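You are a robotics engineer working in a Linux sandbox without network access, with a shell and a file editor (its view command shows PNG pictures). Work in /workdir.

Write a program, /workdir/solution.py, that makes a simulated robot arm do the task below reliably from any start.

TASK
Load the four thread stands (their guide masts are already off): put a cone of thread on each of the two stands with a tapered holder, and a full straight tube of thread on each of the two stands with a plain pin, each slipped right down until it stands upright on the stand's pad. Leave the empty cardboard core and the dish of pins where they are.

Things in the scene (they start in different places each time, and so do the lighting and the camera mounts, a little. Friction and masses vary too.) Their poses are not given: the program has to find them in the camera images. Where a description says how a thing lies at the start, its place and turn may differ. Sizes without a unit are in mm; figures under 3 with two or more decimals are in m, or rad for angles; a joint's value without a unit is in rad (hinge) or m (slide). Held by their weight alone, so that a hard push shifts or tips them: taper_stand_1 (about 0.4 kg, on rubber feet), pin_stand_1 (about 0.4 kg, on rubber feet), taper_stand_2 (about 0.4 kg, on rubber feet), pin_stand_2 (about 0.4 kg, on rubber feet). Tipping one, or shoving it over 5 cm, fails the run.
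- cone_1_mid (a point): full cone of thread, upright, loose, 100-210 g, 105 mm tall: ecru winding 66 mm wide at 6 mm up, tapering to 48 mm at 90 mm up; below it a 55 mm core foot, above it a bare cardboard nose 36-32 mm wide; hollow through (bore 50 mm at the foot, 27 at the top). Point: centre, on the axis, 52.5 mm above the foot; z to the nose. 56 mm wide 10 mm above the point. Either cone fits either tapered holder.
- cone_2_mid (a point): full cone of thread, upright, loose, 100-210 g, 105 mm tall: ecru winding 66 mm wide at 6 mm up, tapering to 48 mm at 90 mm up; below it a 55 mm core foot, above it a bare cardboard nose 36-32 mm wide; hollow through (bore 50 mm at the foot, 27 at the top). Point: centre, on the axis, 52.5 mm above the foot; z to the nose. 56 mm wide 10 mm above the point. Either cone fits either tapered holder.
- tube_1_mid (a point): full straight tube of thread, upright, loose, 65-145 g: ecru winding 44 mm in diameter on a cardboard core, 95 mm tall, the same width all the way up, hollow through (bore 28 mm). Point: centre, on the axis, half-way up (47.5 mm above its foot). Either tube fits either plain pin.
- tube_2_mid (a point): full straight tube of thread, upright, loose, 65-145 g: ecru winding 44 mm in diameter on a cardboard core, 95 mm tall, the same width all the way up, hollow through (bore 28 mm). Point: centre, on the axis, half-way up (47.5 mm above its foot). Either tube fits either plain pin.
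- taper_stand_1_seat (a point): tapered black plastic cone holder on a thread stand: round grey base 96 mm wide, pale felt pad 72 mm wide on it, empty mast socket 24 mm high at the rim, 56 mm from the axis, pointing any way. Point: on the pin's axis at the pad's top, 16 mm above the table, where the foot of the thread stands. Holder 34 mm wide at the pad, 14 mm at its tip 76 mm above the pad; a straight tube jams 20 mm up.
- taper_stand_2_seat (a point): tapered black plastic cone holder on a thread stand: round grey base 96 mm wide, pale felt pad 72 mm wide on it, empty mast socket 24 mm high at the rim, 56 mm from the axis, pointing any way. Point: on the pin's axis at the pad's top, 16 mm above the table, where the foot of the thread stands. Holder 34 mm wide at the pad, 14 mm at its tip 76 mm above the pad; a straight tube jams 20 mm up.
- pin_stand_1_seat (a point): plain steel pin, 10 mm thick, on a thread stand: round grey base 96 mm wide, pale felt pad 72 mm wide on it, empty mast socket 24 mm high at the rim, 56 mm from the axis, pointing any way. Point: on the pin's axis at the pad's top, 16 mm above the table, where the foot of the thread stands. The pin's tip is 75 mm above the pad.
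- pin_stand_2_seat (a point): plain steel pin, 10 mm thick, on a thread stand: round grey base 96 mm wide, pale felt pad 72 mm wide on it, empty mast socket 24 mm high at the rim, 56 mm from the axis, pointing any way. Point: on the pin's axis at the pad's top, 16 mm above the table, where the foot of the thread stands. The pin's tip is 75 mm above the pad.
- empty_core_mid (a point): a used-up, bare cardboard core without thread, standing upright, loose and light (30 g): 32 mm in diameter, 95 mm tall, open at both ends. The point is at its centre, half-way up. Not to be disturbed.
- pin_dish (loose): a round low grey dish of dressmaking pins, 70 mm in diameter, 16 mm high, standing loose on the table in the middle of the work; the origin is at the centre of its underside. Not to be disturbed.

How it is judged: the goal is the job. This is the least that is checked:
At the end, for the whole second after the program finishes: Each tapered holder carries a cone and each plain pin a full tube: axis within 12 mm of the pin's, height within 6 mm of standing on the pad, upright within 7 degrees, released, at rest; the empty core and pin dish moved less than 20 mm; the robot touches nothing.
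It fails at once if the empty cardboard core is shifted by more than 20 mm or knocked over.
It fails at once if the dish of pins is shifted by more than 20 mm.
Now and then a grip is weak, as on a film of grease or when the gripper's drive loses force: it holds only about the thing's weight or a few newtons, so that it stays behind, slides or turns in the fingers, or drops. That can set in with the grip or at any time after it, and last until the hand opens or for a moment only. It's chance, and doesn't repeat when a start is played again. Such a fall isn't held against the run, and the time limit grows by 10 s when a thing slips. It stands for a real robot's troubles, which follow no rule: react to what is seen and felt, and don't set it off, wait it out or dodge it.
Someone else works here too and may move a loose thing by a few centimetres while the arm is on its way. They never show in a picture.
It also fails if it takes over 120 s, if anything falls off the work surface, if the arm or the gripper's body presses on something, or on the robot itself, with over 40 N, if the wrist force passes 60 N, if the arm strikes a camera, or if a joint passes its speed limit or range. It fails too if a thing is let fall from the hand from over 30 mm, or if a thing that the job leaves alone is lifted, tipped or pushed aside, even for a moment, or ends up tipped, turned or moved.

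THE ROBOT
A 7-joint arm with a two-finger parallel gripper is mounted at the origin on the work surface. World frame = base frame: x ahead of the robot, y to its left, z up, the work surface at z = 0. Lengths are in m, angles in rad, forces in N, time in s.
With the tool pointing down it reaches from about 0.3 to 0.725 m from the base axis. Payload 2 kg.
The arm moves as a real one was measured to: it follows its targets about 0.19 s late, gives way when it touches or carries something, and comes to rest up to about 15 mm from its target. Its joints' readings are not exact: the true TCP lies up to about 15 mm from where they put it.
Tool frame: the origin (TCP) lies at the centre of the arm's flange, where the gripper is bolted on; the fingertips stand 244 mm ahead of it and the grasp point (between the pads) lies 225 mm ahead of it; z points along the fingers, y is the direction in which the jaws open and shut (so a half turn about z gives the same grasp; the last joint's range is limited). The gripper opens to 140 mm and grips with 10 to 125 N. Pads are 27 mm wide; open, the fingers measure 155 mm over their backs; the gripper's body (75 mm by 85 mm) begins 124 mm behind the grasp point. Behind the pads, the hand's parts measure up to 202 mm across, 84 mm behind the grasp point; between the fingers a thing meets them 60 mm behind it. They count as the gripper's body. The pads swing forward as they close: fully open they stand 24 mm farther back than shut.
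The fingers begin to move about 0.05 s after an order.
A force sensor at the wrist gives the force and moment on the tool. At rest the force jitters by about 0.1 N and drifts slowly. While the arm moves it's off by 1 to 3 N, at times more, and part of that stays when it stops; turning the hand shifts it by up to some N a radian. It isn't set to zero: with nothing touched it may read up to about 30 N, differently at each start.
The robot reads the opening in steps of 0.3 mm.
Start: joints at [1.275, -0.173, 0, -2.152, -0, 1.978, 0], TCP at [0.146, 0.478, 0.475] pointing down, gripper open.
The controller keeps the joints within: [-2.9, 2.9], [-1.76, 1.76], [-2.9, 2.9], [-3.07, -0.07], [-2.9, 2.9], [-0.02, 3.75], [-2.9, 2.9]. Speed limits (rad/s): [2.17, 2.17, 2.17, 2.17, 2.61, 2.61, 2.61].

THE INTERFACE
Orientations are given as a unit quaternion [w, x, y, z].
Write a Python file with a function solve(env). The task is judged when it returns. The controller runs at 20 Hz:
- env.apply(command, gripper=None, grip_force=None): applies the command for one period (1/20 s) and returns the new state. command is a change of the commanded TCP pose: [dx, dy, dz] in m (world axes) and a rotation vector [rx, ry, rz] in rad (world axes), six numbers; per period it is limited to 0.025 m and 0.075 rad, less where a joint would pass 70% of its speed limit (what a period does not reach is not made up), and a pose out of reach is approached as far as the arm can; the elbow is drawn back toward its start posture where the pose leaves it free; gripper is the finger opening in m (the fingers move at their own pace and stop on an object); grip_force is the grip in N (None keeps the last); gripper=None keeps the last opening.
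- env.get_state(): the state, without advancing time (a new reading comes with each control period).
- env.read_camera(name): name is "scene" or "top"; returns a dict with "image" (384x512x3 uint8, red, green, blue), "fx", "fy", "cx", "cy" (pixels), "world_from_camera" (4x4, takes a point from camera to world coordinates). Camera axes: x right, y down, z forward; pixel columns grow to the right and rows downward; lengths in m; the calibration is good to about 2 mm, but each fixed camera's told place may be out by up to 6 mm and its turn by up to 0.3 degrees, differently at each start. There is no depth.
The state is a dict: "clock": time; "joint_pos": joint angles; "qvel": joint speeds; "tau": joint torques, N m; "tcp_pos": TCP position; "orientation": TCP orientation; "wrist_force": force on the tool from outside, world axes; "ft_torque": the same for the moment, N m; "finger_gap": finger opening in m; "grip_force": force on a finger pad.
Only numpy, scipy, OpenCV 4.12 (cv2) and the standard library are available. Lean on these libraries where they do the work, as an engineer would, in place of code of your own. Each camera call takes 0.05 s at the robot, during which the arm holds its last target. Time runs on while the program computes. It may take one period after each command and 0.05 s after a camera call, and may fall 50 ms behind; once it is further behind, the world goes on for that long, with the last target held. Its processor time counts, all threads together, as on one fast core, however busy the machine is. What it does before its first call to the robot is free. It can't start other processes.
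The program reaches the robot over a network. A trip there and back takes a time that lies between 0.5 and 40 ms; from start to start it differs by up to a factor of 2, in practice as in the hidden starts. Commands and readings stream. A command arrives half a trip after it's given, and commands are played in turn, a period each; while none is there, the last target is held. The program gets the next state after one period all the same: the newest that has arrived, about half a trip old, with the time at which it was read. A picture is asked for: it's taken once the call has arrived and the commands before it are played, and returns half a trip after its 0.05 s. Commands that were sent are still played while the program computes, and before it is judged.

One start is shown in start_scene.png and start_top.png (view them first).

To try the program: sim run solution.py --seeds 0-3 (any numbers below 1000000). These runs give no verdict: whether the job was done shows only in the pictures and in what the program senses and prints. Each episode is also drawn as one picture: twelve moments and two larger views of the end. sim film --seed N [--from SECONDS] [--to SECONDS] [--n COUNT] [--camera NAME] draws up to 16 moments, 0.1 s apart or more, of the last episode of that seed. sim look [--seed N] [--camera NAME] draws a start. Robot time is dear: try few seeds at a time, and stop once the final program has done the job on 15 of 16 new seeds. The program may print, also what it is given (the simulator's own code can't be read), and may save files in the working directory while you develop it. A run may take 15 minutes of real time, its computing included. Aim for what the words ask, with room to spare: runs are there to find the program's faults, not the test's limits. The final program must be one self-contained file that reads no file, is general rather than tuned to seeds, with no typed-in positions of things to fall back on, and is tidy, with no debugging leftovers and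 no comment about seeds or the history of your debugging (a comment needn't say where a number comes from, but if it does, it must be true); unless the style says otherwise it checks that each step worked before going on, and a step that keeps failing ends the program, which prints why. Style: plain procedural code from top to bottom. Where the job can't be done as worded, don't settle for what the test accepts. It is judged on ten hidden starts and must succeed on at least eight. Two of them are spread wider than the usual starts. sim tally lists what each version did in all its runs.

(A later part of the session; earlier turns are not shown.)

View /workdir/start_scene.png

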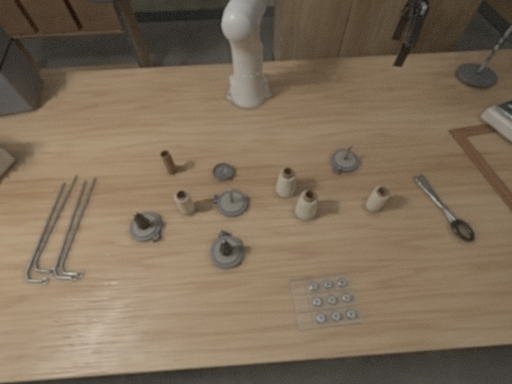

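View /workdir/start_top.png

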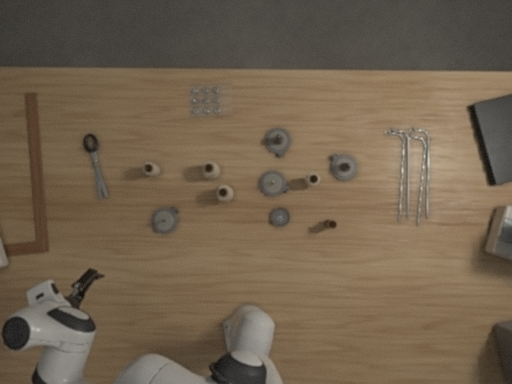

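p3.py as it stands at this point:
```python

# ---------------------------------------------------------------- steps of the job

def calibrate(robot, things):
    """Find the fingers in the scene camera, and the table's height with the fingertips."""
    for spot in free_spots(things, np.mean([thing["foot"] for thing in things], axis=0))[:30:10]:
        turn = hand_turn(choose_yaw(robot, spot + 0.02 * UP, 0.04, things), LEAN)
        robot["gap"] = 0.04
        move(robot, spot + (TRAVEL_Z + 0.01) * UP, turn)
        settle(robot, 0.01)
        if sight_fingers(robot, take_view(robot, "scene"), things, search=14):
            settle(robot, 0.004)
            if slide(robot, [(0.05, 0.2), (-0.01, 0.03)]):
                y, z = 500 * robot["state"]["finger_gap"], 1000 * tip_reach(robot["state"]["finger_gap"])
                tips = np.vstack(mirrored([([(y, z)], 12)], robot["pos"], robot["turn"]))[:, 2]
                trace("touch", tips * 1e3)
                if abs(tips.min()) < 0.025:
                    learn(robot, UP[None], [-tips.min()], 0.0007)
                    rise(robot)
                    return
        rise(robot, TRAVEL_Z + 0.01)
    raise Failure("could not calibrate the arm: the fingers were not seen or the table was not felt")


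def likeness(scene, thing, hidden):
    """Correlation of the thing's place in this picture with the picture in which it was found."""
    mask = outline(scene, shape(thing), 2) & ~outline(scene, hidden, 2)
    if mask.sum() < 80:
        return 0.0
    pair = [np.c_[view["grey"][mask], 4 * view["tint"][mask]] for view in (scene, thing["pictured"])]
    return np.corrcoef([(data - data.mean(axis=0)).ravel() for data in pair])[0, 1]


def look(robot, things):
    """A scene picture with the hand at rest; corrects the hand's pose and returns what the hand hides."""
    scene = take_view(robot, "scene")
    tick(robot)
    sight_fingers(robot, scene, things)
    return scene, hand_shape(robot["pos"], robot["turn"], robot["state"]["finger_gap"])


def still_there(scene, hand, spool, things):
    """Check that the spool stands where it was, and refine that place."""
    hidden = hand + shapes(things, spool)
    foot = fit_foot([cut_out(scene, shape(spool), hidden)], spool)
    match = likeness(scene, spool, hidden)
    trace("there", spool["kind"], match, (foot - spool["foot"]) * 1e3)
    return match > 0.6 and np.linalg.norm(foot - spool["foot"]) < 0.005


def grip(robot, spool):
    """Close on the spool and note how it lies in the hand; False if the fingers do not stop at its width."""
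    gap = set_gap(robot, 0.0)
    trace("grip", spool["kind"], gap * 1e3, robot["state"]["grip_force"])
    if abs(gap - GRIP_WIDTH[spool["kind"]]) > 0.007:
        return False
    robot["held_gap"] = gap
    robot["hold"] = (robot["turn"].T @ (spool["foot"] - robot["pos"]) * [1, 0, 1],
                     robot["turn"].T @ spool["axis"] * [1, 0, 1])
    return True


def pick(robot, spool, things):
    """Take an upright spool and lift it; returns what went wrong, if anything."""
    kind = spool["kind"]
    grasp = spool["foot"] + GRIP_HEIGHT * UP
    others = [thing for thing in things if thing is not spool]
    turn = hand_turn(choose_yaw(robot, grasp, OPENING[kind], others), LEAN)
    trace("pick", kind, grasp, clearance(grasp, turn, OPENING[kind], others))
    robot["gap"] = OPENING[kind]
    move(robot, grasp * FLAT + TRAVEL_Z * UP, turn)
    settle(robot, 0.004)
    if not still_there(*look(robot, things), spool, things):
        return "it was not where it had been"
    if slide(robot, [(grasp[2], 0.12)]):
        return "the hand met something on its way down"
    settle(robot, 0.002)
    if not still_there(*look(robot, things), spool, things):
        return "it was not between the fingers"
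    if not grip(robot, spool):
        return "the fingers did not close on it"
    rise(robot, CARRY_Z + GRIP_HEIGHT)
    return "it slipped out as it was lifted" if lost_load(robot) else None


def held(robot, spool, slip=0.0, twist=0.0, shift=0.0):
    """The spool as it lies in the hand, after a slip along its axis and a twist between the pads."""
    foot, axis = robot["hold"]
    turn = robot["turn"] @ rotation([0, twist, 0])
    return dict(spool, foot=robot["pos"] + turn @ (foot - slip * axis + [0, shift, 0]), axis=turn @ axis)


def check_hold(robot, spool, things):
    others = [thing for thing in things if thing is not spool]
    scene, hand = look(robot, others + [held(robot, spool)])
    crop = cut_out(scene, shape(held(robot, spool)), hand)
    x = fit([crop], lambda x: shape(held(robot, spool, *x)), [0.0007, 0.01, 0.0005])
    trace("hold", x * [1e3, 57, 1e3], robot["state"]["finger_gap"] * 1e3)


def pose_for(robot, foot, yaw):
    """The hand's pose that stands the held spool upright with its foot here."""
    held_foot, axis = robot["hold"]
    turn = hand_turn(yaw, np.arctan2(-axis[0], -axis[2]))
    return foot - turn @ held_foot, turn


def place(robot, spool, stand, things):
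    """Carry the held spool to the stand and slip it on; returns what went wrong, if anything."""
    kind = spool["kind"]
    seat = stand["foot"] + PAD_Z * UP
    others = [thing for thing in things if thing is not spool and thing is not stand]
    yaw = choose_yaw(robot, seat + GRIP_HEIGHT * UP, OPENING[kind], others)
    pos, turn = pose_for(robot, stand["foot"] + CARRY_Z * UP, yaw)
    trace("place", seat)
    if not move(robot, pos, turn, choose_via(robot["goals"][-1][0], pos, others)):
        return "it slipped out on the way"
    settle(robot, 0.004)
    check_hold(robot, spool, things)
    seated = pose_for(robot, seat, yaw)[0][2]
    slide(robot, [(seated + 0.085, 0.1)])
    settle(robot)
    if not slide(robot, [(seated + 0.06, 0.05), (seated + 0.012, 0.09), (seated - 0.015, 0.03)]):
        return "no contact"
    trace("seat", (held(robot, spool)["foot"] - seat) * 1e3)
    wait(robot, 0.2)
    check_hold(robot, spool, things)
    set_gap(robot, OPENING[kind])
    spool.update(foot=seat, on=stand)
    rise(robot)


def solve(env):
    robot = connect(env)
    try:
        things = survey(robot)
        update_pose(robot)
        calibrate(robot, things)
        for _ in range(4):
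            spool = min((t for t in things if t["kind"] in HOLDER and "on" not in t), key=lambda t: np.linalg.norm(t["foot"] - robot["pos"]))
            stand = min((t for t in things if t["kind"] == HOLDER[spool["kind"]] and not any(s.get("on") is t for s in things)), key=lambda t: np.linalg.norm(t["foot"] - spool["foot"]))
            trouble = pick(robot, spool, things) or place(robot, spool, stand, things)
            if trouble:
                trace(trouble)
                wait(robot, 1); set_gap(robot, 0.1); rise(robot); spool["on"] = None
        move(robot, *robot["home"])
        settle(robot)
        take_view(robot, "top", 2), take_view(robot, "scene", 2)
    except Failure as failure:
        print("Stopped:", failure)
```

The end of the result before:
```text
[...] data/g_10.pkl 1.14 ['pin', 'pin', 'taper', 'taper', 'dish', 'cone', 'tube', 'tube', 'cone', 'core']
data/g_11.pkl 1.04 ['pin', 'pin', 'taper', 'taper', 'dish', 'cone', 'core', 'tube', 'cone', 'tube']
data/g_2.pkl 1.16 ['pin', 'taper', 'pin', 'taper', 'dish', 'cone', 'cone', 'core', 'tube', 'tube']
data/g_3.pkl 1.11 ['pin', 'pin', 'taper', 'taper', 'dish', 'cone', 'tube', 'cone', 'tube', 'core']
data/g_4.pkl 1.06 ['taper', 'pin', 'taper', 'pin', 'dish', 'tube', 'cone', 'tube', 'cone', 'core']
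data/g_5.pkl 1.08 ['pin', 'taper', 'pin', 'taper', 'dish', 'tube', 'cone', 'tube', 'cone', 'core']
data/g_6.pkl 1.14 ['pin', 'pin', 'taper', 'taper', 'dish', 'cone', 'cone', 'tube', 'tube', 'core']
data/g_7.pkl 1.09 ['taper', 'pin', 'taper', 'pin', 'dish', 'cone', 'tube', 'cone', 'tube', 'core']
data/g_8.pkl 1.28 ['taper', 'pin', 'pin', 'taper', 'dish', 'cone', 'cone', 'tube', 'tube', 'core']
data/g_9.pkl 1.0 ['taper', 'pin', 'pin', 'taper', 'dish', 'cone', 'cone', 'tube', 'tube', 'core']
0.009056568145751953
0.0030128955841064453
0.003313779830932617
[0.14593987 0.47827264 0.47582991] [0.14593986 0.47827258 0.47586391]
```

```bash
cd /workdir; sim run dev.py --seeds 0-1
```

```text
seed 0: ran (68.43 s, 1.41 s of it while the program computed)
  peaks (forces smoothed over 0.04 s; joint_speed as a share of its limit): {'wrist_N': 17.08, 'joint_speed': 0.66}
  printed:
    3.5 sight 0.95 [-4.38, 0.26]
    6.3 contact [-8.85, -2.0, 14.98] [403.64, 128.22, 23.24]
    6.3 touch [2.62, 9.88, 2.55, 9.8]
    7.6 pick cone [0.46, -0.01, 0.06] 0.07
    9.5 sight 0.94 [0.32, 0.68]
    9.5 there cone 0.96 [-1.12, 0.56, 0.0]
    11.4 sight 0.79 [0.21, -1.37]
    11.4 there cone 0.77 [-1.47, 0.27, 0.0]
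    11.8 grip cone 55.93 39.65
    13.0 place [0.49, -0.41, 0.02]
    16.8 sight 0.74 [0.74, 2.87]
    16.8 hold [0.64, 0.56, 2.83] 55.93
    19.8 contact [-2.17, 0.16, 7.64] [520.08, -398.63, 97.97]
    19.8 seat [-6.79, -4.74, 31.66]
    20.1 sight 0.72 [-0.85, -1.06]
    20.1 hold [26.55, 6.1, 2.89] 55.93
    21.3 pick tube [0.53, -0.29, 0.06] 0.03
    23.3 sight 0.8 [0.9, 1.7]
    23.3 there tube 0.99 [0.34, 0.3, 0.0]
    24.9 sight 0.69 [-0.09, 1.24]
    24.9 there tube 0.92 [0.09, -0.86, 0.0]
    25.2 grip tube 43.61 39.3
    26.4 place [0.62, -0.23, 0.02]
    29.1 sight 0.35 [1.12, -1.0]
    29.1 hold [-0.54, 1.77, 0.54] 43.61
    31.4 contact [-2.33, -2.09, 6.53] [649.45, -221.49, 106.78]
    31.4 seat [-6.45, -6.16, 38.65]
    31.8 sight 0.29 [-1.13, -0.14]
    31.8 hold [-0.0, -0.0, -0.0] 43.61
    33.0 pick cone [0.69, 0.11, 0.06] 0.04
    36.1 sight 0.76 [2.93, -2.23]
    36.1 there cone 0.99 [-0.54, 0.3, 0.0]
    38.5 sight 0.71 [-0.4, 0.07]
    38.5 there cone 0.93 [-0.69, 0.51, 0.0]
    38.9 grip cone 54.67 39.43
    40.1 place [0.47, 0.4, 0.02]
    44.0 sight 0.62 [-2.07, 2.35]
    44.0 hold [6.54, -1.81, -0.54] 54.67
    47.4 contact [-1.61, 1.84, 6.03] [494.78, 380.57, 96.58]
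    47.4 seat [-5.54, 2.5, 30.89]
    47.8 sight 0.32 [-2.63, 3.02]
    47.8 hold [29.06, 3.14, -0.94] 54.67
    49.1 pick tube [0.34, 0.33, 0.06] 0.03
    51.7 sight 0.91 [-1.57, 0.53]
    51.7 there tube 0.98 [-0.14, 0.09, 0.0]
    53.5 sight 0.78 [-0.99, -0.11]
    53.5 there tube 0.84 [3.59, -2.55, 0.0]
    53.9 grip tube 43.92 39.18
    55.1 place [0.53, 0.19, 0.02]
    58.1 sight 0.29 [-1.43, 1.58]
    58.1 hold [9.37, -2.59, -2.35] 42.98
    61.5 contact [-3.92, -1.2, 11.6] [556.28, 177.23, 105.08]
    61.5 seat [-7.87, -0.2, 37.39]
    61.8 sight 0.31 [-5.44, 9.57]
    61.8 hold [1.61, -4.7, 3.05] 42.98
    saved rec/r000.pkl
seed 1: ran (70.52 s, 1.39 s of it while the program computed)
  peaks (forces smoothed over 0.04 s; joint_speed as a share of its limit): {'wrist_N': 26.6, 'joint_speed': 0.68}
  printed:
    4.8 sight 0.94 [-2.16, 6.79]
    8.0 contact [-14.02, 0.2, 24.36] [424.1, -88.11, 22.41]
    8.0 touch [1.58, 8.95, 1.87, 9.24]
    9.3 pick cone [0.46, -0.23, 0.06] 0.02
    11.8 sight 0.83 [2.56, 2.39]
    11.8 there cone 0.94 [-1.26, -0.03, 0.0]
    13.8 sight 0.76 [-1.25, -0.22]
    13.8 there cone 0.88 [-0.28, -0.18, 0.0]
    14.2 grip cone 54.98 39.71
    15.4 place [0.38, 0.19, 0.02]
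    18.3 sight 0.71 [-1.33, 1.0]
    18.3 hold [-20.07, -3.74, 2.55] 54.98
    21.0 contact [-1.51, 0.34, 12.73] [409.07, 184.24, 95.26]
    21.0 seat [-3.18, -0.8, 28.6]
    21.4 sight 0.38 [-2.72, 1.76]
    21.4 hold [14.01, 3.09, 1.49] 54.98
    22.7 pick tube [0.58, 0.1, 0.06] 0.05
    25.3 sight 0.83 [0.99, -4.08]
    25.3 there tube 0.94 [0.81, -0.99, 0.0]
    27.2 sight 0.79 [0.34, -1.49]
    27.2 there tube 0.89 [1.3, -0.47, 0.0]
    27.6 grip tube 43.92 39.39
    28.8 place [0.34, 0.32, 0.02]
    31.1 sight 0.68 [-0.95, 1.41]
    31.1 hold [-7.63, -1.06, 0.96] 43.92
    33.9 contact [-2.69, -1.12, 14.39] [369.5, 310.57, 104.11]
    33.9 seat [-9.49, 4.01, 38.17]
    34.2 sight 0.59 [-1.75, 1.78]
    34.2 hold [18.63, -2.77, -3.03] 43.92
    35.5 pick cone [0.65, -0.0, 0.06] 0.07
    38.5 sight 0.88 [0.28, -0.6]
    38.5 there cone 0.97 [-1.16, -0.39, 0.0]
    40.1 sight 0.77 [0.19, -0.18]
    40.1 there cone 0.93 [-1.59, 0.37, 0.0]
    40.5 grip cone 54.98 39.67
    41.7 place [0.51, 0.29, 0.02]
    44.4 sight 0.5 [-0.6, -0.27]
    44.4 hold [26.5, -3.43, -4.57] 52.14
    47.2 contact [-1.62, 1.31, 8.93] [543.83, 273.14, 105.56]
    47.2 seat [-3.82, 1.54, 37.4]
    47.5 sight 0.17 [-2.29, 0.41]
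    47.5 hold [16.88, 3.29, -3.99] 52.46
    48.8 pick tube [0.42, -0.32, 0.06] 0.04
    52.3 sight 0.87 [1.1, 1.83]
    52.3 there tube 0.92 [0.64, 0.21, 0.0]
    54.6 sight 0.8 [0.08, 1.84]
    54.6 there tube 0.87 [0.97, 0.62, 0.0]
    55.0 grip tube 43.29 39.31
    56.2 place [0.49, -0.45, 0.02]
    58.9 sight 0.72 [1.51, 1.24]
    58.9 hold [-0.59, 0.9, 1.19] 42.98
    62.2 contact [-2.42, -1.64, 6.45] [518.03, -438.52, 102.88]
    62.2 seat [-5.35, -6.14, 38.04]
    62.6 sight 0.69 [-2.31, -0.92]
    62.6 hold [28.96, 12.58, 6.93] 42.98
    saved rec/r001.pkl
seed 0 drawn, picture: /workdir/pics/film_14_0.png
seed 1 drawn, picture: /workdir/pics/film_14_1.png
2 run
```

View /workdir/pics/film_14_0.png

```bash
cd /workdir; cat > tk.py <<'E'
import pickle,sys,numpy as np
from scipy.spatial.transform import Rotation as Rot
r=pickle.load(open('rec/r%03d.pkl'%int(sys.argv[1]),'rb'));a,b=map(float,sys.argv[2:4])
np.set_printoptions(suppress=True,linewidth=200,formatter={'float':lambda x:'%6.1f'%x})
for t in r['ticks']:
    s=t['state']
    if a<=s['clock']<=b: print('%.2f'%s['clock'],'z%6.1f'%(t['pos'][2]*1e3),'e',(t['pos']-t['goal'][0])*1e3,Rot.from_matrix(t['turn']@t['goal'][1].T).as_rotvec()*1e3,'tr',t['trim'][:3]*1e3,'F',s['wrist_force'],'g%.1f %.0f'%(s['finger_gap']*1e3,s['grip_force']))
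E
python3 tk.py 0 3.3 6.8; python3 tk.py 0 8.8 12.0
```

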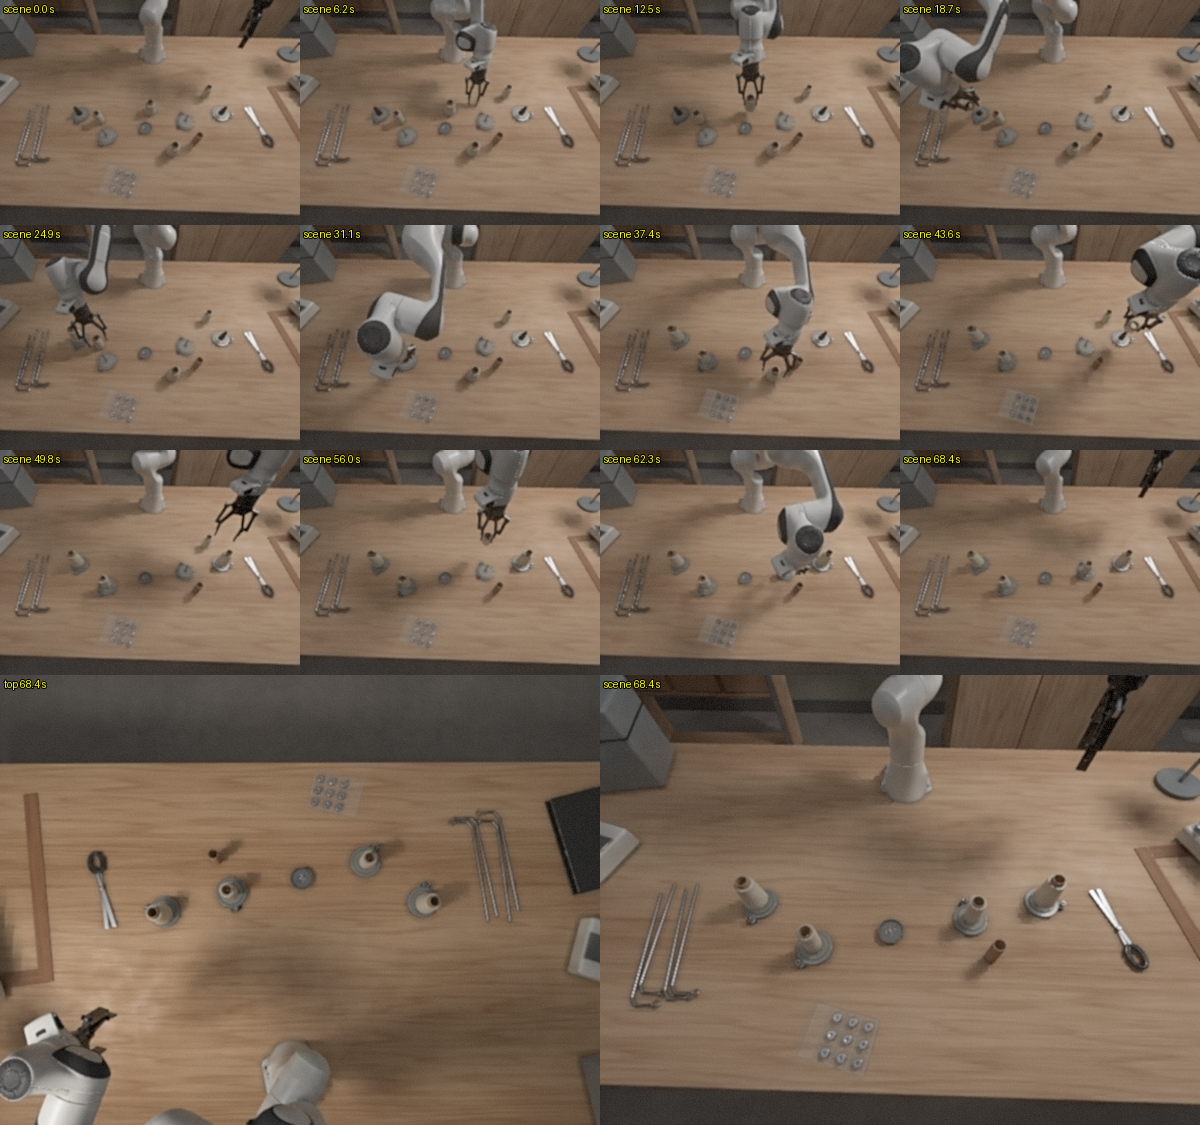

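```text
3.33 z 187.9 e [  -5.9    4.6    2.9] [  -4.0   23.7   40.3] tr [   0.0    0.0    0.0] F [  11.0    9.1  -23.2] g40.1 0
3.38 z 187.4 e [  -4.1    1.6    2.4] [  -1.8   21.9   28.3] tr [   0.0    0.0    0.0] F [   9.4    9.5  -23.2] g40.1 0
3.42 z 187.0 e [  -3.0   -0.2    2.0] [  -0.3   21.1   20.9] tr [   0.0    0.0    0.0] F [   9.4   10.4  -22.5] g40.1 0
3.48 z 186.8 e [  -2.4   -1.0    1.8] [   0.4   20.6   16.7] tr [   0.5    0.0   -0.3] F [   9.6   10.9  -22.8] g40.1 0
3.52 z 186.6 e [  -2.1   -1.2    1.6] [   0.5   20.1   14.4] tr [   0.8    0.2   -0.6] F [   9.7   11.1  -22.9] g40.1 0
3.65 z 187.1 e [  -5.4   -0.1    2.1] [   0.4   15.6   10.8] tr [   1.7    0.3   -0.9] F [   9.3   11.1  -23.0] g40.1 0
3.70 z 187.1 e [  -5.2    0.3    2.1] [  -0.1   13.8    9.6] tr [   2.5    0.3   -1.2] F [   9.3   11.1  -22.7] g40.1 0
3.75 z 187.1 e [  -4.7    0.7    2.1] [   0.1   11.8    8.4] tr [   3.3    0.3   -1.5] F [   9.0   11.3  -23.2] g40.1 0
3.80 z 187.1 e [  -3.6    1.0    2.1] [   1.1    8.8    7.1] tr [   4.0    0.2   -1.8] F [   9.7   10.8  -22.3] g40.1 0
3.85 z 186.9 e [  -2.3    1.1    1.9] [   1.8    6.1    5.7] tr [   4.6    0.0   -2.1] F [   9.9   10.8  -22.3] g40.1 0
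3.90 z 186.4 e [  -1.2    1.0    1.4] [   2.0    3.9    4.1] tr [   4.9   -0.1   -2.4] F [   9.7   10.5  -23.1] g40.1 0
3.95 z 185.9 e [  -0.1    0.7    0.9] [   1.7    2.2    2.5] tr [   5.1   -0.3   -2.6] F [   9.5   11.4  -22.8] g40.1 0
4.00 z 185.3 e [   0.8    0.3    0.3] [   1.0    0.9    1.1] tr [   5.1   -0.4   -2.7] F [   8.9   11.5  -22.7] g40.1 0
4.05 z 184.8 e [   1.5   -0.0   -0.2] [   0.1   -0.1   -0.0] tr [   5.0   -0.4   -2.8] F [   9.6   11.2  -22.6] g40.1 0
4.10 z 184.3 e [   2.0   -0.4   -0.7] [  -1.0   -0.8   -1.0] tr [   4.8   -0.4   -2.8] F [   9.7   10.9  -22.7] g40.1 0
4.15 z 183.9 e [   2.4   -0.7   -1.1] [  -2.3   -1.3   -1.6] tr [   4.5   -0.4   -2.7] F [   9.6   11.1  -22.7] g40.1 0
4.20 z 183.7 e [   2.7   -1.0   -1.3] [  -3.7   -1.8   -2.0] tr [   4.1   -0.3   -2.5] F [   9.8   11.1  -22.4] g40.1 0
4.25 z 183.5 e [   2.8   -1.3   -1.5] [  -5.1   -2.2   -2.1] tr [   3.7   -0.1   -2.3] F [   9.9   11.0  -22.4] g40.1 0
4.30 z 183.6 e [   2.9   -1.5   -0.2] [  -6.3   -2.7   -2.2] tr [   3.3    0.1   -2.3] F [   9.9   11.1  -22.5] g40.1 0
4.35 z 183.7 e [   3.0   -1.6    2.4] [  -7.5   -3.2   -2.1] tr [   2.8    0.3   -2.3] F [   9.6   10.8  -23.0] g40.1 0
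4.40 z 183.7 e [   3.0   -1.7    6.2] [  -8.5   -3.8   -2.0] tr [   2.4    0.5   -2.3] F [   9.3   11.2  -22.6] g40.1 0
4.45 z 183.7 e [   3.1   -1.7   11.2] [  -9.0   -4.7   -1.6] tr [   2.0    0.8   -2.3] F [   9.8   11.3  -22.7] g40.1 0
4.50 z 183.1 e [   3.2   -1.5   16.8] [  -8.6   -6.1   -1.0] tr [   1.5    1.1   -2.3] F [   9.9   11.1  -22.2] g40.1 0
4.55 z 181.6 e [   3.2   -1.1   22.9] [  -7.4   -7.9   -0.1] tr [   1.0    1.3   -2.3] F [  10.3   11.7  -22.1] g40.1 0
4.60 z 179.0 e [   3.1   -0.7   29.0] [  -5.4   -9.6    0.7] tr [   0.5    1.5   -2.3] F [  10.1   11.4  -21.7] g40.1 0
4.65 z 175.1 e [   2.9   -0.1   35.1] [  -2.6  -10.9    1.3] tr [   0.1    1.6   -2.3] F [  10.2   10.9  -22.0] g40.1 0
4.70 z 169.8 e [   2.4    0.6   39.8] [   0.9  -11.7    1.5] tr [  -0.4    1.6   -2.3] F [   9.3   10.1  -21.1] g40.1 0
4.75 z 163.1 e [   1.8    1.3   43.1] [   5.1  -12.0    1.2] tr [  -0.7    1.5   -2.3] F [   9.1    9.7  -20.9] g40.1 0
4.80 z 155.1 e [   1.0    2.1   45.1] [   9.5  -11.5    0.5] tr [  -1.0    1.3   -2.3] F [   9.1   10.5  -22.6] g40.1 0
4.85 z 146.1 e [   0.2    2.5   46.1] [  12.5  -10.7   -0.2] tr [  -1.2    1.0   -2.3] F [   9.9    9.9  -22.7] g40.1 0
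4.90 z 136.6 e [  -0.6    2.4   46.6] [  13.7   -9.8   -0.8] tr [  -1.2    0.6   -2.3] F [  10.3   10.2  -21.8] g40.1 0
4.95 z 126.7 e [  -1.3    2.1   46.6] [  13.4   -9.0   -1.5] tr [  -1.1    0.2   -2.3] F [  10.1   11.2  -22.5] g40.1 0
5.00 z 116.7 e [  -1.8    1.5   45.4] [  11.9   -8.1   -2.2] tr [  -0.9   -0.1   -2.3] F [  10.5   10.0  -22.5] g40.1 0
5.05 z 106.9 e [  -2.2    0.7   43.1] [   9.4   -7.6   -2.8] tr [  -0.6   -0.3   -2.3] F [   9.5   10.3  -23.1] g40.1 0
5.10 z  97.2 e [  -2.3   -0.2   39.7] [   6.0   -7.0   -3.3] tr [  -0.3   -0.4   -2.3] F [   7.9   11.2  -24.3] g40.1 0
5.15 z  87.9 e [  -2.4   -1.1   35.2] [   2.1   -6.0   -3.7] tr [   0.0   -0.4   -2.3] F [   7.0   10.1  -24.5] g40.1 0
5.20 z  79.0 e [  -2.4   -1.9   29.0] [  -1.8   -4.3   -4.1] tr [   0.4   -0.2   -2.3] F [   9.7    9.4  -24.1] g40.1 0
5.25 z  70.7 e [  -2.7   -2.6   22.2] [  -4.8   -1.8   -4.5] tr [   0.8    0.1   -2.3] F [  10.0    8.9  -22.4] g40.1 0
5.30 z  63.0 e [  -3.5   -3.2   16.0] [  -6.6    1.8   -4.8] tr [   1.2    0.5   -2.3] F [  10.6   10.5  -24.0] g40.1 0
5.35 z  56.3 e [  -4.6   -3.7   10.8] [  -7.7    6.7   -5.2] tr [   1.7    1.0   -2.3] F [   9.6   11.1  -22.6] g40.1 0
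5.40 z  51.1 e [  -5.4   -4.0    7.1] [  -8.4   11.2   -5.5] tr [   2.4    1.5   -2.3] F [   8.7   11.6  -24.8] g40.1 0
5.45 z  47.4 e [  -5.5   -4.0    4.9] [  -8.6   14.4   -5.3] tr [   3.2    2.1   -2.3] F [   9.1   10.5  -23.0] g40.1 0
5.50 z  44.9 e [  -5.0   -3.7    3.9] [  -8.7   15.5   -4.9] tr [   4.0    2.7   -2.3] F [   8.9   10.3  -23.3] g40.1 0
5.55 z  43.3 e [  -4.1   -3.2    3.8] [  -8.5   14.9   -4.2] tr [   4.8    3.3   -2.3] F [   9.7   11.1  -22.1] g40.1 0
5.60 z  42.2 e [  -2.8   -2.6    4.2] [  -8.2   12.9   -3.3] tr [   5.4    3.7   -2.3] F [   9.3   10.9  -22.5] g40.1 0
5.65 z  41.3 e [  -1.5   -2.0    4.8] [  -7.8   10.0   -2.3] tr [   5.8    4.1   -2.3] F [   9.1   11.1  -22.2] g40.1 0
5.70 z  40.4 e [  -0.3   -1.3    5.4] [  -7.4    6.7   -1.4] tr [   6.0    4.4   -2.3] F [   9.6   10.7  -22.3] g40.1 0
5.75 z  39.4 e [   0.8   -0.8    5.9] [  -7.0    3.5   -0.6] tr [   6.1    4.6   -2.3] F [  10.0   10.6  -22.2] g40.1 0
5.80 z  38.2 e [   1.6   -0.4    6.2] [  -6.6    0.6   -0.1] tr [   6.0    4.8   -2.3] F [  10.0   11.1  -22.4] g40.1 0
5.85 z  36.9 e [   2.1   -0.2    6.4] [  -6.1   -1.6    0.3] tr [   5.7    4.8   -2.3] F [   9.9   11.0  -22.7] g40.1 0
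5.90 z  35.4 e [   2.4   -0.1    6.4] [  -5.6   -3.2    0.4] tr [   5.4    4.8   -2.3] F [   9.8   10.2  -22.0] g40.1 0
5.95 z  33.8 e [   2.5   -0.1    6.3] [  -5.1   -4.3    0.4] tr [   5.1    4.9   -2.3] F [  10.5   10.8  -22.3] g40.1 0
6.00 z  32.2 e [   2.4   -0.1    6.2] [  -4.6   -4.8    0.3] tr [   4.7    4.9   -2.3] F [  10.4   11.5  -22.0] g40.1 0
6.05 z  30.5 e [   2.2   -0.2    6.0] [  -4.0   -4.9    0.1] tr [   4.3    4.9   -2.3] F [   9.6   11.1  -22.4] g40.1 0
6.10 z  28.9 e [   2.0   -0.3    5.9] [  -3.6   -4.7   -0.0] tr [   4.0    4.9   -2.3] F [   9.9   11.7  -22.5] g40.1 0
6.15 z  27.3 e [   1.7   -0.5    5.8] [  -3.2   -4.4   -0.2] tr [   3.7    5.0   -2.3] F [   9.6   11.2  -22.4] g40.1 0
6.20 z  25.8 e [   1.4   -0.6    5.8] [  -2.9   -4.0   -0.3] tr [   3.4    5.0   -2.3] F [   9.7   10.9  -22.3] g40.1 0
6.25 z  24.3 e [   1.1   -0.6    5.8] [  -2.6   -3.5   -0.4] tr [   3.2    5.1   -2.3] F [   9.2   10.7  -22.6] g40.1 0
6.30 z  23.3 e [   1.3   -0.5    6.3] [  -1.7   -4.4   -0.2] tr [   3.1    5.2   -2.3] F [   0.8    8.9   -7.6] g40.1 8
6.35 z  23.2 e [   1.2   -0.4    7.7] [  -2.7   -6.9    1.6] tr [   2.9    5.3   -2.3] F [   0.2    9.1   -6.3] g40.1 8
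6.40 z  20.8 e [  -2.4    0.2   -3.7] [  -5.2   -3.3    3.7] tr [   3.2    5.3   -2.3] F [   2.0    9.0   -8.3] g40.1 7
6.45 z  20.8 e [  -2.5    0.2   -6.2] [  -5.5   -6.0    4.2] tr [   3.6    5.2   -2.3] F [   1.8    9.6   -8.5] g40.1 7
6.50 z  20.9 e [  -2.4    0.2   -9.9] [  -4.8   -7.1    2.8] tr [   3.9    5.2   -2.3] F [   0.3    9.8   -9.1] g40.1 7
6.55 z  21.0 e [  -2.3    0.3  -14.8] [  -3.2   -6.4   -0.4] tr [   4.3    5.2   -2.3] F [  -0.2    8.5  -11.1] g40.1 6
6.60 z  21.0 e [  -2.0    0.2  -21.0] [  -0.5   -3.7   -4.0] tr [   4.6    5.1   -2.3] F [   1.6    9.2  -14.2] g40.1 4
6.65 z  21.4 e [  -1.3    0.5  -28.0] [   4.0    0.2   -7.8] tr [   4.9    5.1   -2.3] F [   9.7   10.7  -23.0] g40.1 0
6.70 z  22.6 e [   0.5    1.5  -35.6] [  10.6    3.7  -11.1] tr [   5.1    5.0   -2.3] F [  10.8   10.8  -22.8] g40.1 0
6.75 z  24.9 e [   2.8    3.0  -43.3] [  18.2    5.7  -12.2] tr [   5.1    4.8   -2.3] F [   9.7   10.7  -23.1] g40.1 0
6.80 z  28.3 e [   5.2    4.0  -49.9] [  22.7    7.1  -12.0] tr [   4.7    4.3   -2.3] F [   9.3   10.6  -23.8] g40.1 0
8.80 z 170.5 e [  -6.3    0.6   -4.5] [  -2.1    8.0    1.4] tr [   5.2    1.7    3.1] F [   9.9   11.6  -23.0] g96.1 0
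8.85 z 171.1 e [  -5.2    1.3   -3.9] [  -2.0    6.8    3.1] tr [   6.1    1.6    3.8] F [   9.1   11.9  -23.2] g96.1 0
8.90 z 171.8 e [  -4.1    1.9   -3.2] [  -1.8    5.5    4.3] tr [   6.9    1.4    4.4] F [   9.5   11.2  -22.9] g96.1 0
8.95 z 172.6 e [  -2.9    2.1   -2.4] [  -1.6    4.1    5.0] tr [   7.5    1.1    4.9] F [   8.4   10.9  -22.8] g96.1 0
9.00 z 173.4 e [  -1.8    2.2   -1.6] [  -1.5    2.8    5.3] tr [   7.9    0.8    5.3] F [   9.4   10.8  -22.1] g96.1 0
9.05 z 174.1 e [  -0.7    2.1   -0.9] [  -1.3    1.7    5.2] tr [   8.2    0.5    5.5] F [   8.9   10.7  -22.5] g96.1 0
9.10 z 174.7 e [   0.1    1.8   -0.3] [  -1.1    0.8    4.9] tr [   8.3    0.2    5.6] F [   9.1   11.2  -22.6] g96.1 0
9.15 z 175.3 e [   0.9    1.4    0.3] [  -1.0    0.1    4.3] tr [   8.3   -0.1    5.7] F [   9.8   11.3  -22.4] g96.1 0
9.20 z 175.6 e [   1.4    1.0    0.6] [  -0.9   -0.4    3.7] tr [   8.2   -0.3    5.6] F [   9.7   10.9  -22.6] g96.1 0
9.25 z 175.9 e [   1.8    0.6    0.9] [  -0.8   -0.6    3.0] tr [   7.9   -0.5    5.5] F [   9.5   11.3  -22.2] g96.1 0
9.30 z 176.0 e [   2.0    0.2    1.0] [  -0.8   -0.8    2.2] tr [   7.7   -0.6    5.4] F [   9.6   11.1  -22.4] g96.1 0
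9.35 z 176.0 e [   2.0   -0.1    1.0] [  -0.7   -0.8    1.5] tr [   7.4   -0.6    5.2] F [   9.9   11.3  -22.5] g96.1 0
9.48 z 176.0 e [   1.9   -0.8    1.0] [  -0.9   -0.2   -0.0] tr [   7.4   -0.6    5.2] F [   9.6   11.2  -22.5] g96.1 0
9.53 z 175.9 e [   2.1   -0.4    2.2] [  -1.4    0.5    1.3] tr [   7.1   -0.6    5.2] F [   9.9   11.2  -22.9] g96.1 0
9.58 z 175.9 e [   2.0   -0.5    4.7] [  -1.5    0.6    1.1] tr [   6.8   -0.5    5.2] F [   9.6   11.2  -22.6] g96.1 0
9.63 z 175.9 e [   2.1   -0.6    8.4] [  -1.4    0.6    0.6] tr [   6.5   -0.4    5.2] F [   9.8   11.3  -22.6] g96.1 0
9.68 z 175.9 e [   2.3   -0.7   13.4] [  -1.2    0.1    0.0] tr [   6.1   -0.3    5.2] F [   9.7   11.0  -22.3] g96.1 0
9.73 z 175.6 e [   2.8   -0.8   19.1] [  -1.1   -0.9   -0.6] tr [   5.8   -0.2    5.2] F [   9.6   11.1  -22.3] g96.1 0
9.78 z 174.6 e [   3.6   -0.9   24.1] [  -0.9   -2.6   -1.0] tr [   5.4   -0.1    5.2] F [   9.6   11.1  -21.8] g96.1 0
9.83 z 172.6 e [   4.4   -0.9   28.1] [  -0.4   -4.7   -1.2] tr [   4.8    0.0    5.2] F [   9.9   11.4  -21.1] g96.1 0
9.88 z 169.2 e [   4.8   -0.8   30.7] [   0.1   -6.6   -1.2] tr [   4.2    0.2    5.2] F [   9.3   10.8  -21.8] g96.1 0
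9.93 z 164.5 e [   4.9   -0.7   32.0] [   0.6   -7.7   -1.0] tr [   3.5    0.3    5.2] F [   8.9   11.9  -22.3] g96.1 0
9.98 z 158.8 e [   4.5   -0.4   32.3] [   1.1   -7.8   -0.8] tr [   2.7    0.4    5.2] F [   8.4   12.1  -22.8] g96.1 0
10.03 z 152.6 e [   3.8   -0.2   32.1] [   1.4   -7.0   -0.5] tr [   2.1    0.5    5.2] F [  10.0   13.3  -23.8] g96.1 0
10.08 z 146.0 e [   2.9    0.1   31.5] [   1.6   -5.7   -0.2] tr [   1.5    0.5    5.2] F [  10.1   12.2  -22.6] g96.1 0
10.13 z 139.4 e [   2.0    0.3   30.9] [   1.8   -4.1    0.1] tr [   1.0    0.5    5.2] F [  10.5   12.0  -24.3] g96.1 0
10.18 z 133.0 e [   1.1    0.5   30.5] [   1.9   -2.6    0.3] tr [   0.7    0.4    5.2] F [   9.3   12.4  -22.9] g96.1 0
10.23 z 126.7 e [   0.3    0.7   30.2] [   2.0   -1.3    0.5] tr [   0.6    0.3    5.2] F [   8.1   12.4  -22.6] g96.1 0
10.28 z 120.6 e [  -0.3    0.9   30.1] [   2.2   -0.4    0.7] tr [   0.5    0.2    5.2] F [   9.0   10.7  -22.9] g96.1 0
10.33 z 114.7 e [  -0.8    1.0   30.2] [   2.4    0.2    0.8] tr [   0.6    0.1    5.2] F [  10.2   11.1  -23.3] g96.1 0
10.38 z 108.9 e [  -1.1    1.1   30.4] [   2.6    0.5    0.8] tr [   0.7   -0.1    5.2] F [   9.3   11.4  -23.1] g96.1 0
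10.43 z 103.2 e [  -1.3    1.1   30.7] [   2.8    0.5    0.9] tr [   0.9   -0.2    5.2] F [  10.1   11.7  -22.5] g96.1 0
10.48 z  97.4 e [  -1.4    1.1   30.5] [   3.0    0.3    0.8] tr [   1.1   -0.4    5.2] F [  10.3   11.2  -22.3] g96.1 0
10.53 z  91.7 e [  -1.4    1.1   28.9] [   3.2    0.0    0.8] tr [   1.3   -0.5    5.2] F [  10.0   11.0  -21.9] g96.1 0
10.58 z  86.0 e [  -1.3    0.9   24.0] [   3.3   -0.2    0.6] tr [   1.5   -0.7    5.2] F [   9.5   11.1  -21.8] g96.1 0
10.63 z  80.3 e [  -1.3    0.6   18.3] [   3.0   -0.0    0.3] tr [   1.7   -0.9    5.2] F [  10.7    9.8  -22.4] g96.1 0
10.68 z  74.9 e [  -1.5    0.2   12.9] [   2.3    1.4    0.1] tr [   1.9   -0.9    5.2] F [  10.3   10.9  -21.6] g96.1 0
10.73 z  70.3 e [  -1.7   -0.2    8.3] [   1.2    4.0   -0.0] tr [   2.1   -1.0    5.2] F [  10.1   10.5  -23.0] g96.1 0
10.78 z  66.6 e [  -2.2   -0.4    4.6] [   0.1    6.6   -0.1] tr [   2.4   -0.9    5.2] F [   8.6   10.4  -23.1] g96.1 0
10.83 z  64.0 e [  -2.6   -0.4    2.0] [  -0.7    8.8   -0.0] tr [   2.7   -0.9    4.6] F [   9.3   10.9  -23.4] g96.1 0
10.88 z  62.5 e [  -2.8   -0.2    0.5] [  -1.2   10.0    0.0] tr [   3.1   -0.8    4.2] F [   9.4   11.4  -22.6] g96.1 0
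10.93 z  61.8 e [  -2.8   -0.1   -0.2] [  -1.4   10.1    0.0] tr [   3.5   -0.8    4.2] F [   9.7   11.2  -23.2] g96.1 0
10.98 z  61.7 e [  -2.5    0.1   -0.3] [  -1.3    9.2    0.1] tr [   3.9   -0.8    4.2] F [   9.9   11.4  -22.9] g96.1 0
11.03 z  61.9 e [  -2.0    0.2   -0.1] [  -1.1    7.6    0.1] tr [   4.3   -0.8    4.2] F [   9.7   11.1  -22.7] g96.1 0
11.08 z  62.2 e [  -1.5    0.3    0.2] [  -0.7    5.8    0.1] tr [   4.6   -0.8    4.3] F [   9.6   11.0  -23.3] g96.1 0
11.13 z  62.6 e [  -0.9    0.3    0.6] [  -0.4    4.0    0.1] tr [   4.8   -0.9    4.2] F [   9.4   10.9  -22.8] g96.1 0
11.18 z  62.9 e [  -0.4    0.3    0.9] [  -0.1    2.3    0.0] tr [   5.0   -0.9    4.1] F [   9.2   11.5  -23.2] g96.1 0
11.23 z  63.1 e [   0.0    0.3    1.1] [   0.2    0.8    0.0] tr [   5.0   -1.0    4.0] F [   9.4   11.7  -22.8] g96.1 0
11.28 z  63.2 e [   0.4    0.2    1.2] [   0.4   -0.3    0.0] tr [   5.0   -1.0    3.8] F [   9.1   11.1  -22.9] g96.1 0
11.42 z  63.2 e [   0.9    0.1    1.2] [   0.6   -2.0    0.1] tr [   5.0   -1.0    3.8] F [   9.1   10.9  -23.0] g96.1 0
11.47 z  63.1 e [   1.0   -1.0    1.1] [   2.4   -2.5   -4.7] tr [   5.0   -1.0    3.8] F [   9.1   11.3  -23.2] g96.1 0
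11.52 z  63.0 e [   1.1   -1.0    1.0] [   2.3   -2.5   -4.8] tr [   5.0   -1.0    3.8] F [   9.3   11.3  -23.0] g92.0 0
11.57 z  62.9 e [   1.0   -1.0    0.9] [   2.0   -2.4   -4.0] tr [   5.0   -1.0    3.8] F [   9.3   11.3  -23.0] g79.9 0
11.62 z  62.8 e [   1.0   -0.8    0.8] [   1.4   -2.3   -2.7] tr [   5.0   -1.0    3.8] F [   9.1   11.2  -23.0] g67.3 0
11.67 z  62.9 e [   1.2   -0.5    0.9] [   1.1   -3.0   -1.7] tr [   5.0   -1.0    3.8] F [   7.0   11.6  -16.5] g56.2 41
11.72 z  63.3 e [   1.7   -0.1    1.3] [   0.9   -4.2   -1.0] tr [   5.0   -1.0    3.8] F [   8.7   10.9  -21.1] g55.9 40
11.77 z  63.3 e [   1.7   -0.1    1.3] [   0.7   -4.3   -0.6] tr [   5.0   -1.0    3.8] F [   9.1   11.0  -21.4] g55.9 40
11.82 z  63.4 e [   1.7   -0.1    0.1] [   0.6   -4.3   -0.3] tr [   4.8   -1.0    3.8] F [   9.3   11.1  -21.8] g55.9 40
11.87 z  63.4 e [   1.7   -0.1   -2.4] [   0.6   -4.3   -0.2] tr [   4.5   -1.0    3.8] F [   8.9   11.1  -21.7] g55.9 40
11.92 z  63.4 e [   1.7   -0.1   -6.1] [   0.4   -4.4   -0.0] tr [   4.3   -1.0    3.8] F [   9.5   11.2  -22.1] g55.9 40
11.97 z  63.4 e [   1.8   -0.1  -11.1] [   0.1   -4.4    0.2] tr [   4.0   -1.0    3.8] F [   9.3   11.5  -22.5] g55.9 40
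```

```bash
cd /workdir; python3 - <<'E'
s=open('p3.py').read()
s=s.replace("np.arctan2(-axis[0], -axis[2])","np.arctan2(axis[0], -axis[2])")
s=s.replace("""    slide(robot, [(seated + 0.085, 0.1)])
    settle(robot)
    if not slide(robot, [(seated + 0.06, 0.05), (seated + 0.012, 0.09), (seated - 0.015, 0.03)]):""","""    settle(robot, 0.003)
    if not slide(robot, [(seated + 0.06, 0.055), (seated + 0.012, 0.07), (seated - 0.015, 0.02)]):""")
s=s.replace("[(0.05, 0.2), (-0.01, 0.03)]","[(0.055, 0.15), (-0.01, 0.018)]")
open('p3.py','w').write(s)
E
cat p1.py p2.py p3.py tail.py > dev.py; sim run dev.py --seeds 2-4
```

```text
seed 2: ran (57.31 s, 1.0 s of it while the program computed)
  peaks (forces smoothed over 0.04 s; joint_speed as a share of its limit): {'wrist_N': 13.02, 'joint_speed': 0.71}; upsets: ['cone_1 was moved 19 mm at 6.0 s']
  printed:
    4.4 sight 0.92 [-0.69, 6.25]
    8.7 contact [-6.39, -0.02, 11.01] [438.88, -133.25, 21.99]
    8.7 touch [1.36, 8.53, 1.36, 8.53]
    9.9 pick tube [0.55, -0.2, 0.06] 0.03
    11.7 sight 0.86 [1.92, 2.82]
    11.7 there tube 0.99 [0.48, 0.04, 0.0]
    13.3 sight 0.79 [-1.59, -0.61]
    13.3 there tube 0.98 [0.11, -0.35, 0.0]
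    13.6 grip tube 44.24 39.4
    14.8 place [0.67, -0.03, 0.02]
    17.0 sight 0.82 [-1.3, -2.14]
    17.0 hold [-6.03, -3.62, 0.07] 44.24
    20.3 contact [-2.63, 0.96, 6.2] [673.27, -26.56, 79.38]
    20.3 seat [0.72, 0.78, 0.75]
    20.6 sight 0.72 [-0.02, -1.32]
    20.6 hold [-5.3, 2.05, 0.9] 44.24
    22.0 pick tube [0.56, 0.28, 0.06] 0.03
    24.8 sight 0.78 [-1.07, 0.71]
    24.8 there tube 0.98 [0.06, -0.07, 0.0]
    26.4 sight 0.72 [-0.01, 0.17]
    26.4 there tube 0.85 [1.65, 0.02, 0.0]
    26.7 grip tube 43.92 39.38
    27.9 place [0.45, 0.19, 0.02]
    29.7 sight 0.86 [-1.87, 1.73]
    29.7 hold [-4.56, -3.39, -1.08] 43.92
    33.1 contact [-2.89, -0.76, 6.87] [449.16, 193.48, 78.52]
    33.1 seat [1.45, -0.06, -0.61]
    33.4 sight 0.76 [-0.21, -0.08]
    33.4 hold [-1.76, -0.08, 0.53] 43.92
    34.8 pick cone [0.43, 0.35, 0.06] 0.04
    36.7 sight 0.82 [-0.85, 0.88]
    36.7 there cone 0.97 [-0.58, -0.5, 0.0]
    38.2 sight 0.75 [0.79, -0.46]
    38.2 there cone 0.98 [-0.92, 0.12, 0.0]
    38.6 grip cone 55.62 39.69
    39.8 place [0.48, 0.01, 0.02]
    42.6 sight 0.82 [-0.53, -0.14]
    42.6 hold [-1.79, 0.17, -1.5] 55.62
    46.0 contact [-3.13, -0.07, 6.39] [481.8, 9.7, 79.12]
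    46.0 seat [2.1, 0.19, -0.32]
    46.3 sight 0.8 [-0.33, -0.74]
    46.3 hold [-1.67, -1.09, -0.8] 55.62
    47.7 pick cone [0.42, -0.27, 0.06] 0.08
    49.9 sight 0.89 [2.08, 1.76]
    49.9 there cone 0.38 [13.24, -5.03, 0.0]
    49.9 it was not where it had been
    saved rec/r002.pkl
seed 3: ran (66.48 s, 1.12 s of it while the program computed)
  peaks (forces smoothed over 0.04 s; joint_speed as a share of its limit): {'wrist_N': 20.9, 'joint_speed': 0.71}; upsets: ['cone_1 was moved 25 mm at 3.3 s']
  printed:
    4.5 sight 0.95 [-2.21, 4.72]
    8.3 contact [-10.0, 0.39, 16.73] [418.87, -98.93, 22.66]
    8.3 touch [1.93, 9.17, 2.09, 9.33]
    9.6 pick cone [0.51, -0.22, 0.06] 0.03
    11.4 sight 0.84 [1.25, 2.13]
    11.4 there cone 0.34 [-9.56, 11.76, 0.0]
    11.4 it was not where it had been
    12.6 pick tube [0.57, -0.07, 0.06] 0.03
    14.3 sight 0.88 [0.14, -0.78]
    14.3 there tube 0.99 [0.0, 0.1, 0.0]
    16.1 sight 0.8 [0.86, -0.92]
    16.1 there tube 0.97 [0.86, 0.03, 0.0]
    16.4 grip tube 44.24 39.4
    17.6 place [0.43, 0.19, 0.02]
    21.9 sight 0.84 [-1.75, -1.08]
    21.9 hold [1.72, -3.57, -0.35] 44.24
    26.6 contact [-4.7, 0.26, 6.7] [436.32, 194.85, 77.93]
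    26.6 seat [0.64, 0.31, -0.0]
    26.9 sight 0.78 [1.13, -1.97]
    26.9 hold [2.16, -2.92, 1.96] 44.24
    28.3 pick tube [0.34, 0.31, 0.06] 0.05
    30.3 sight 0.93 [0.94, -1.71]
    30.3 there tube 0.99 [0.02, -0.07, 0.0]
    32.0 sight 0.8 [0.59, -1.94]
    32.0 there tube 0.96 [-0.07, -0.28, 0.0]
    32.3 grip tube 44.24 39.29
    33.5 place [0.32, -0.33, 0.02]
    37.6 sight 0.93 [-1.39, -0.33]
    37.6 hold [-1.07, 0.3, -0.5] 44.24
    40.7 contact [-4.25, 1.56, 6.67] [319.6, -332.55, 78.2]
    40.7 seat [1.24, -0.76, -0.76]
    41.0 sight 0.86 [-0.51, -0.36]
    41.0 hold [-1.21, -0.75, 0.17] 44.24
    42.4 pick cone [0.62, 0.28, 0.06] 0.08
    46.5 sight 0.75 [0.46, -0.81]
    46.5 there cone 0.99 [0.22, 0.64, 0.0]
    49.5 sight 0.69 [-0.2, -0.29]
    49.5 there cone 0.97 [0.12, 0.82, 0.0]
    49.8 grip cone 56.25 39.69
    51.0 place [0.58, 0.09, 0.02]
    53.7 sight 0.81 [-0.66, 0.63]
    53.7 hold [2.45, 1.31, -0.79] 56.25
    58.7 no contact
    saved rec/r003.pkl
seed 4: ran (72.47 s, 1.0 s of it while the program computed)
  peaks (forces smoothed over 0.04 s; joint_speed as a share of its limit): {'wrist_N': 18.96, 'joint_speed': 0.71}
  printed:
    3.9 sight 0.93 [-4.97, 5.32]
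    8.5 contact [-5.01, 0.68, 8.04] [408.96, -118.06, 22.27]
    8.5 touch [1.59, 8.78, 1.68, 8.87]
    9.8 pick tube [0.42, 0.14, 0.06] 0.07
    11.6 sight 0.88 [1.08, -2.2]
    11.6 there tube 0.84 [0.93, 0.42, 0.0]
    14.0 sight 0.83 [0.1, -2.12]
    14.0 there tube 0.85 [1.37, 0.04, 0.0]
    14.4 grip tube 44.24 39.43
    15.6 place [0.66, 0.14, 0.02]
    17.9 sight 0.84 [-0.17, 2.87]
    17.9 hold [-7.94, -3.85, 0.5] 44.24
    21.1 contact [-3.36, -0.52, 6.41] [662.96, 135.55, 79.18]
    21.1 seat [0.72, 0.01, 0.85]
    21.5 sight 0.8 [-0.57, 0.13]
    21.5 hold [1.06, 3.53, -0.39] 44.24
    22.8 pick cone [0.54, 0.28, 0.06] 0.06
    25.1 sight 0.76 [0.16, -0.52]
    25.1 there cone 0.98 [-2.28, 0.02, 0.0]
    26.7 sight 0.71 [1.08, -2.19]
    26.7 there cone 0.96 [-2.41, -0.18, 0.0]
    27.0 grip cone 54.67 39.65
    28.2 place [0.67, -0.1, 0.02]
    31.4 sight 0.74 [1.51, 2.72]
    31.4 hold [4.53, 5.03, -1.17] 54.67
    35.6 no contact
    38.0 pick tube [0.56, -0.34, 0.06] 0.03
    40.8 sight 0.81 [0.83, -0.33]
    40.8 there tube 0.99 [-0.28, 0.05, 0.0]
    42.7 sight 0.64 [-2.21, -1.33]
    42.7 there tube 0.95 [-0.16, -0.0, 0.0]
    43.0 grip tube 42.98 39.33
    44.2 place [0.61, -0.24, 0.02]
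    46.3 sight 0.79 [-0.66, -0.16]
    46.3 hold [-0.46, -3.75, -0.66] 42.98
    49.7 contact [-1.54, 0.23, 6.85] [612.98, -240.65, 80.89]
    49.7 seat [1.41, 0.12, -0.08]
    50.0 sight 0.74 [-1.15, -1.07]
    50.0 hold [1.82, 3.38, 0.77] 42.98
    51.4 pick cone [0.39, 0.35, 0.06] 0.13
    54.9 sight 0.87 [-0.5, 1.03]
    54.9 there cone 0.99 [-1.93, 0.59, 0.0]
    57.8 sight 0.78 [-0.28, 0.39]
    57.8 there cone 0.88 [-1.06, -0.01, 0.0]
    58.1 grip cone 54.04 39.86
    59.3 place [0.67, -0.1, 0.02]
    63.1 sight 0.73 [1.05, 1.44]
    63.1 hold [7.35, 7.38, -1.13] 54.04
    65.3 contact [-1.79, 1.2, 6.91] [676.55, -97.55, 162.47]
    65.3 seat [3.57, -1.0, 82.67]
    65.6 sight 0.74 [0.39, 0.86]
    65.6 hold [-1.14, -1.42, -1.45] 54.04
    saved rec/r004.pkl
seed 2 drawn, picture: /workdir/pics/film_17_2.png
seed 3 drawn, picture: /workdir/pics/film_17_3.png
seed 4 drawn, picture: /workdir/pics/film_17_4.png
3 run
```

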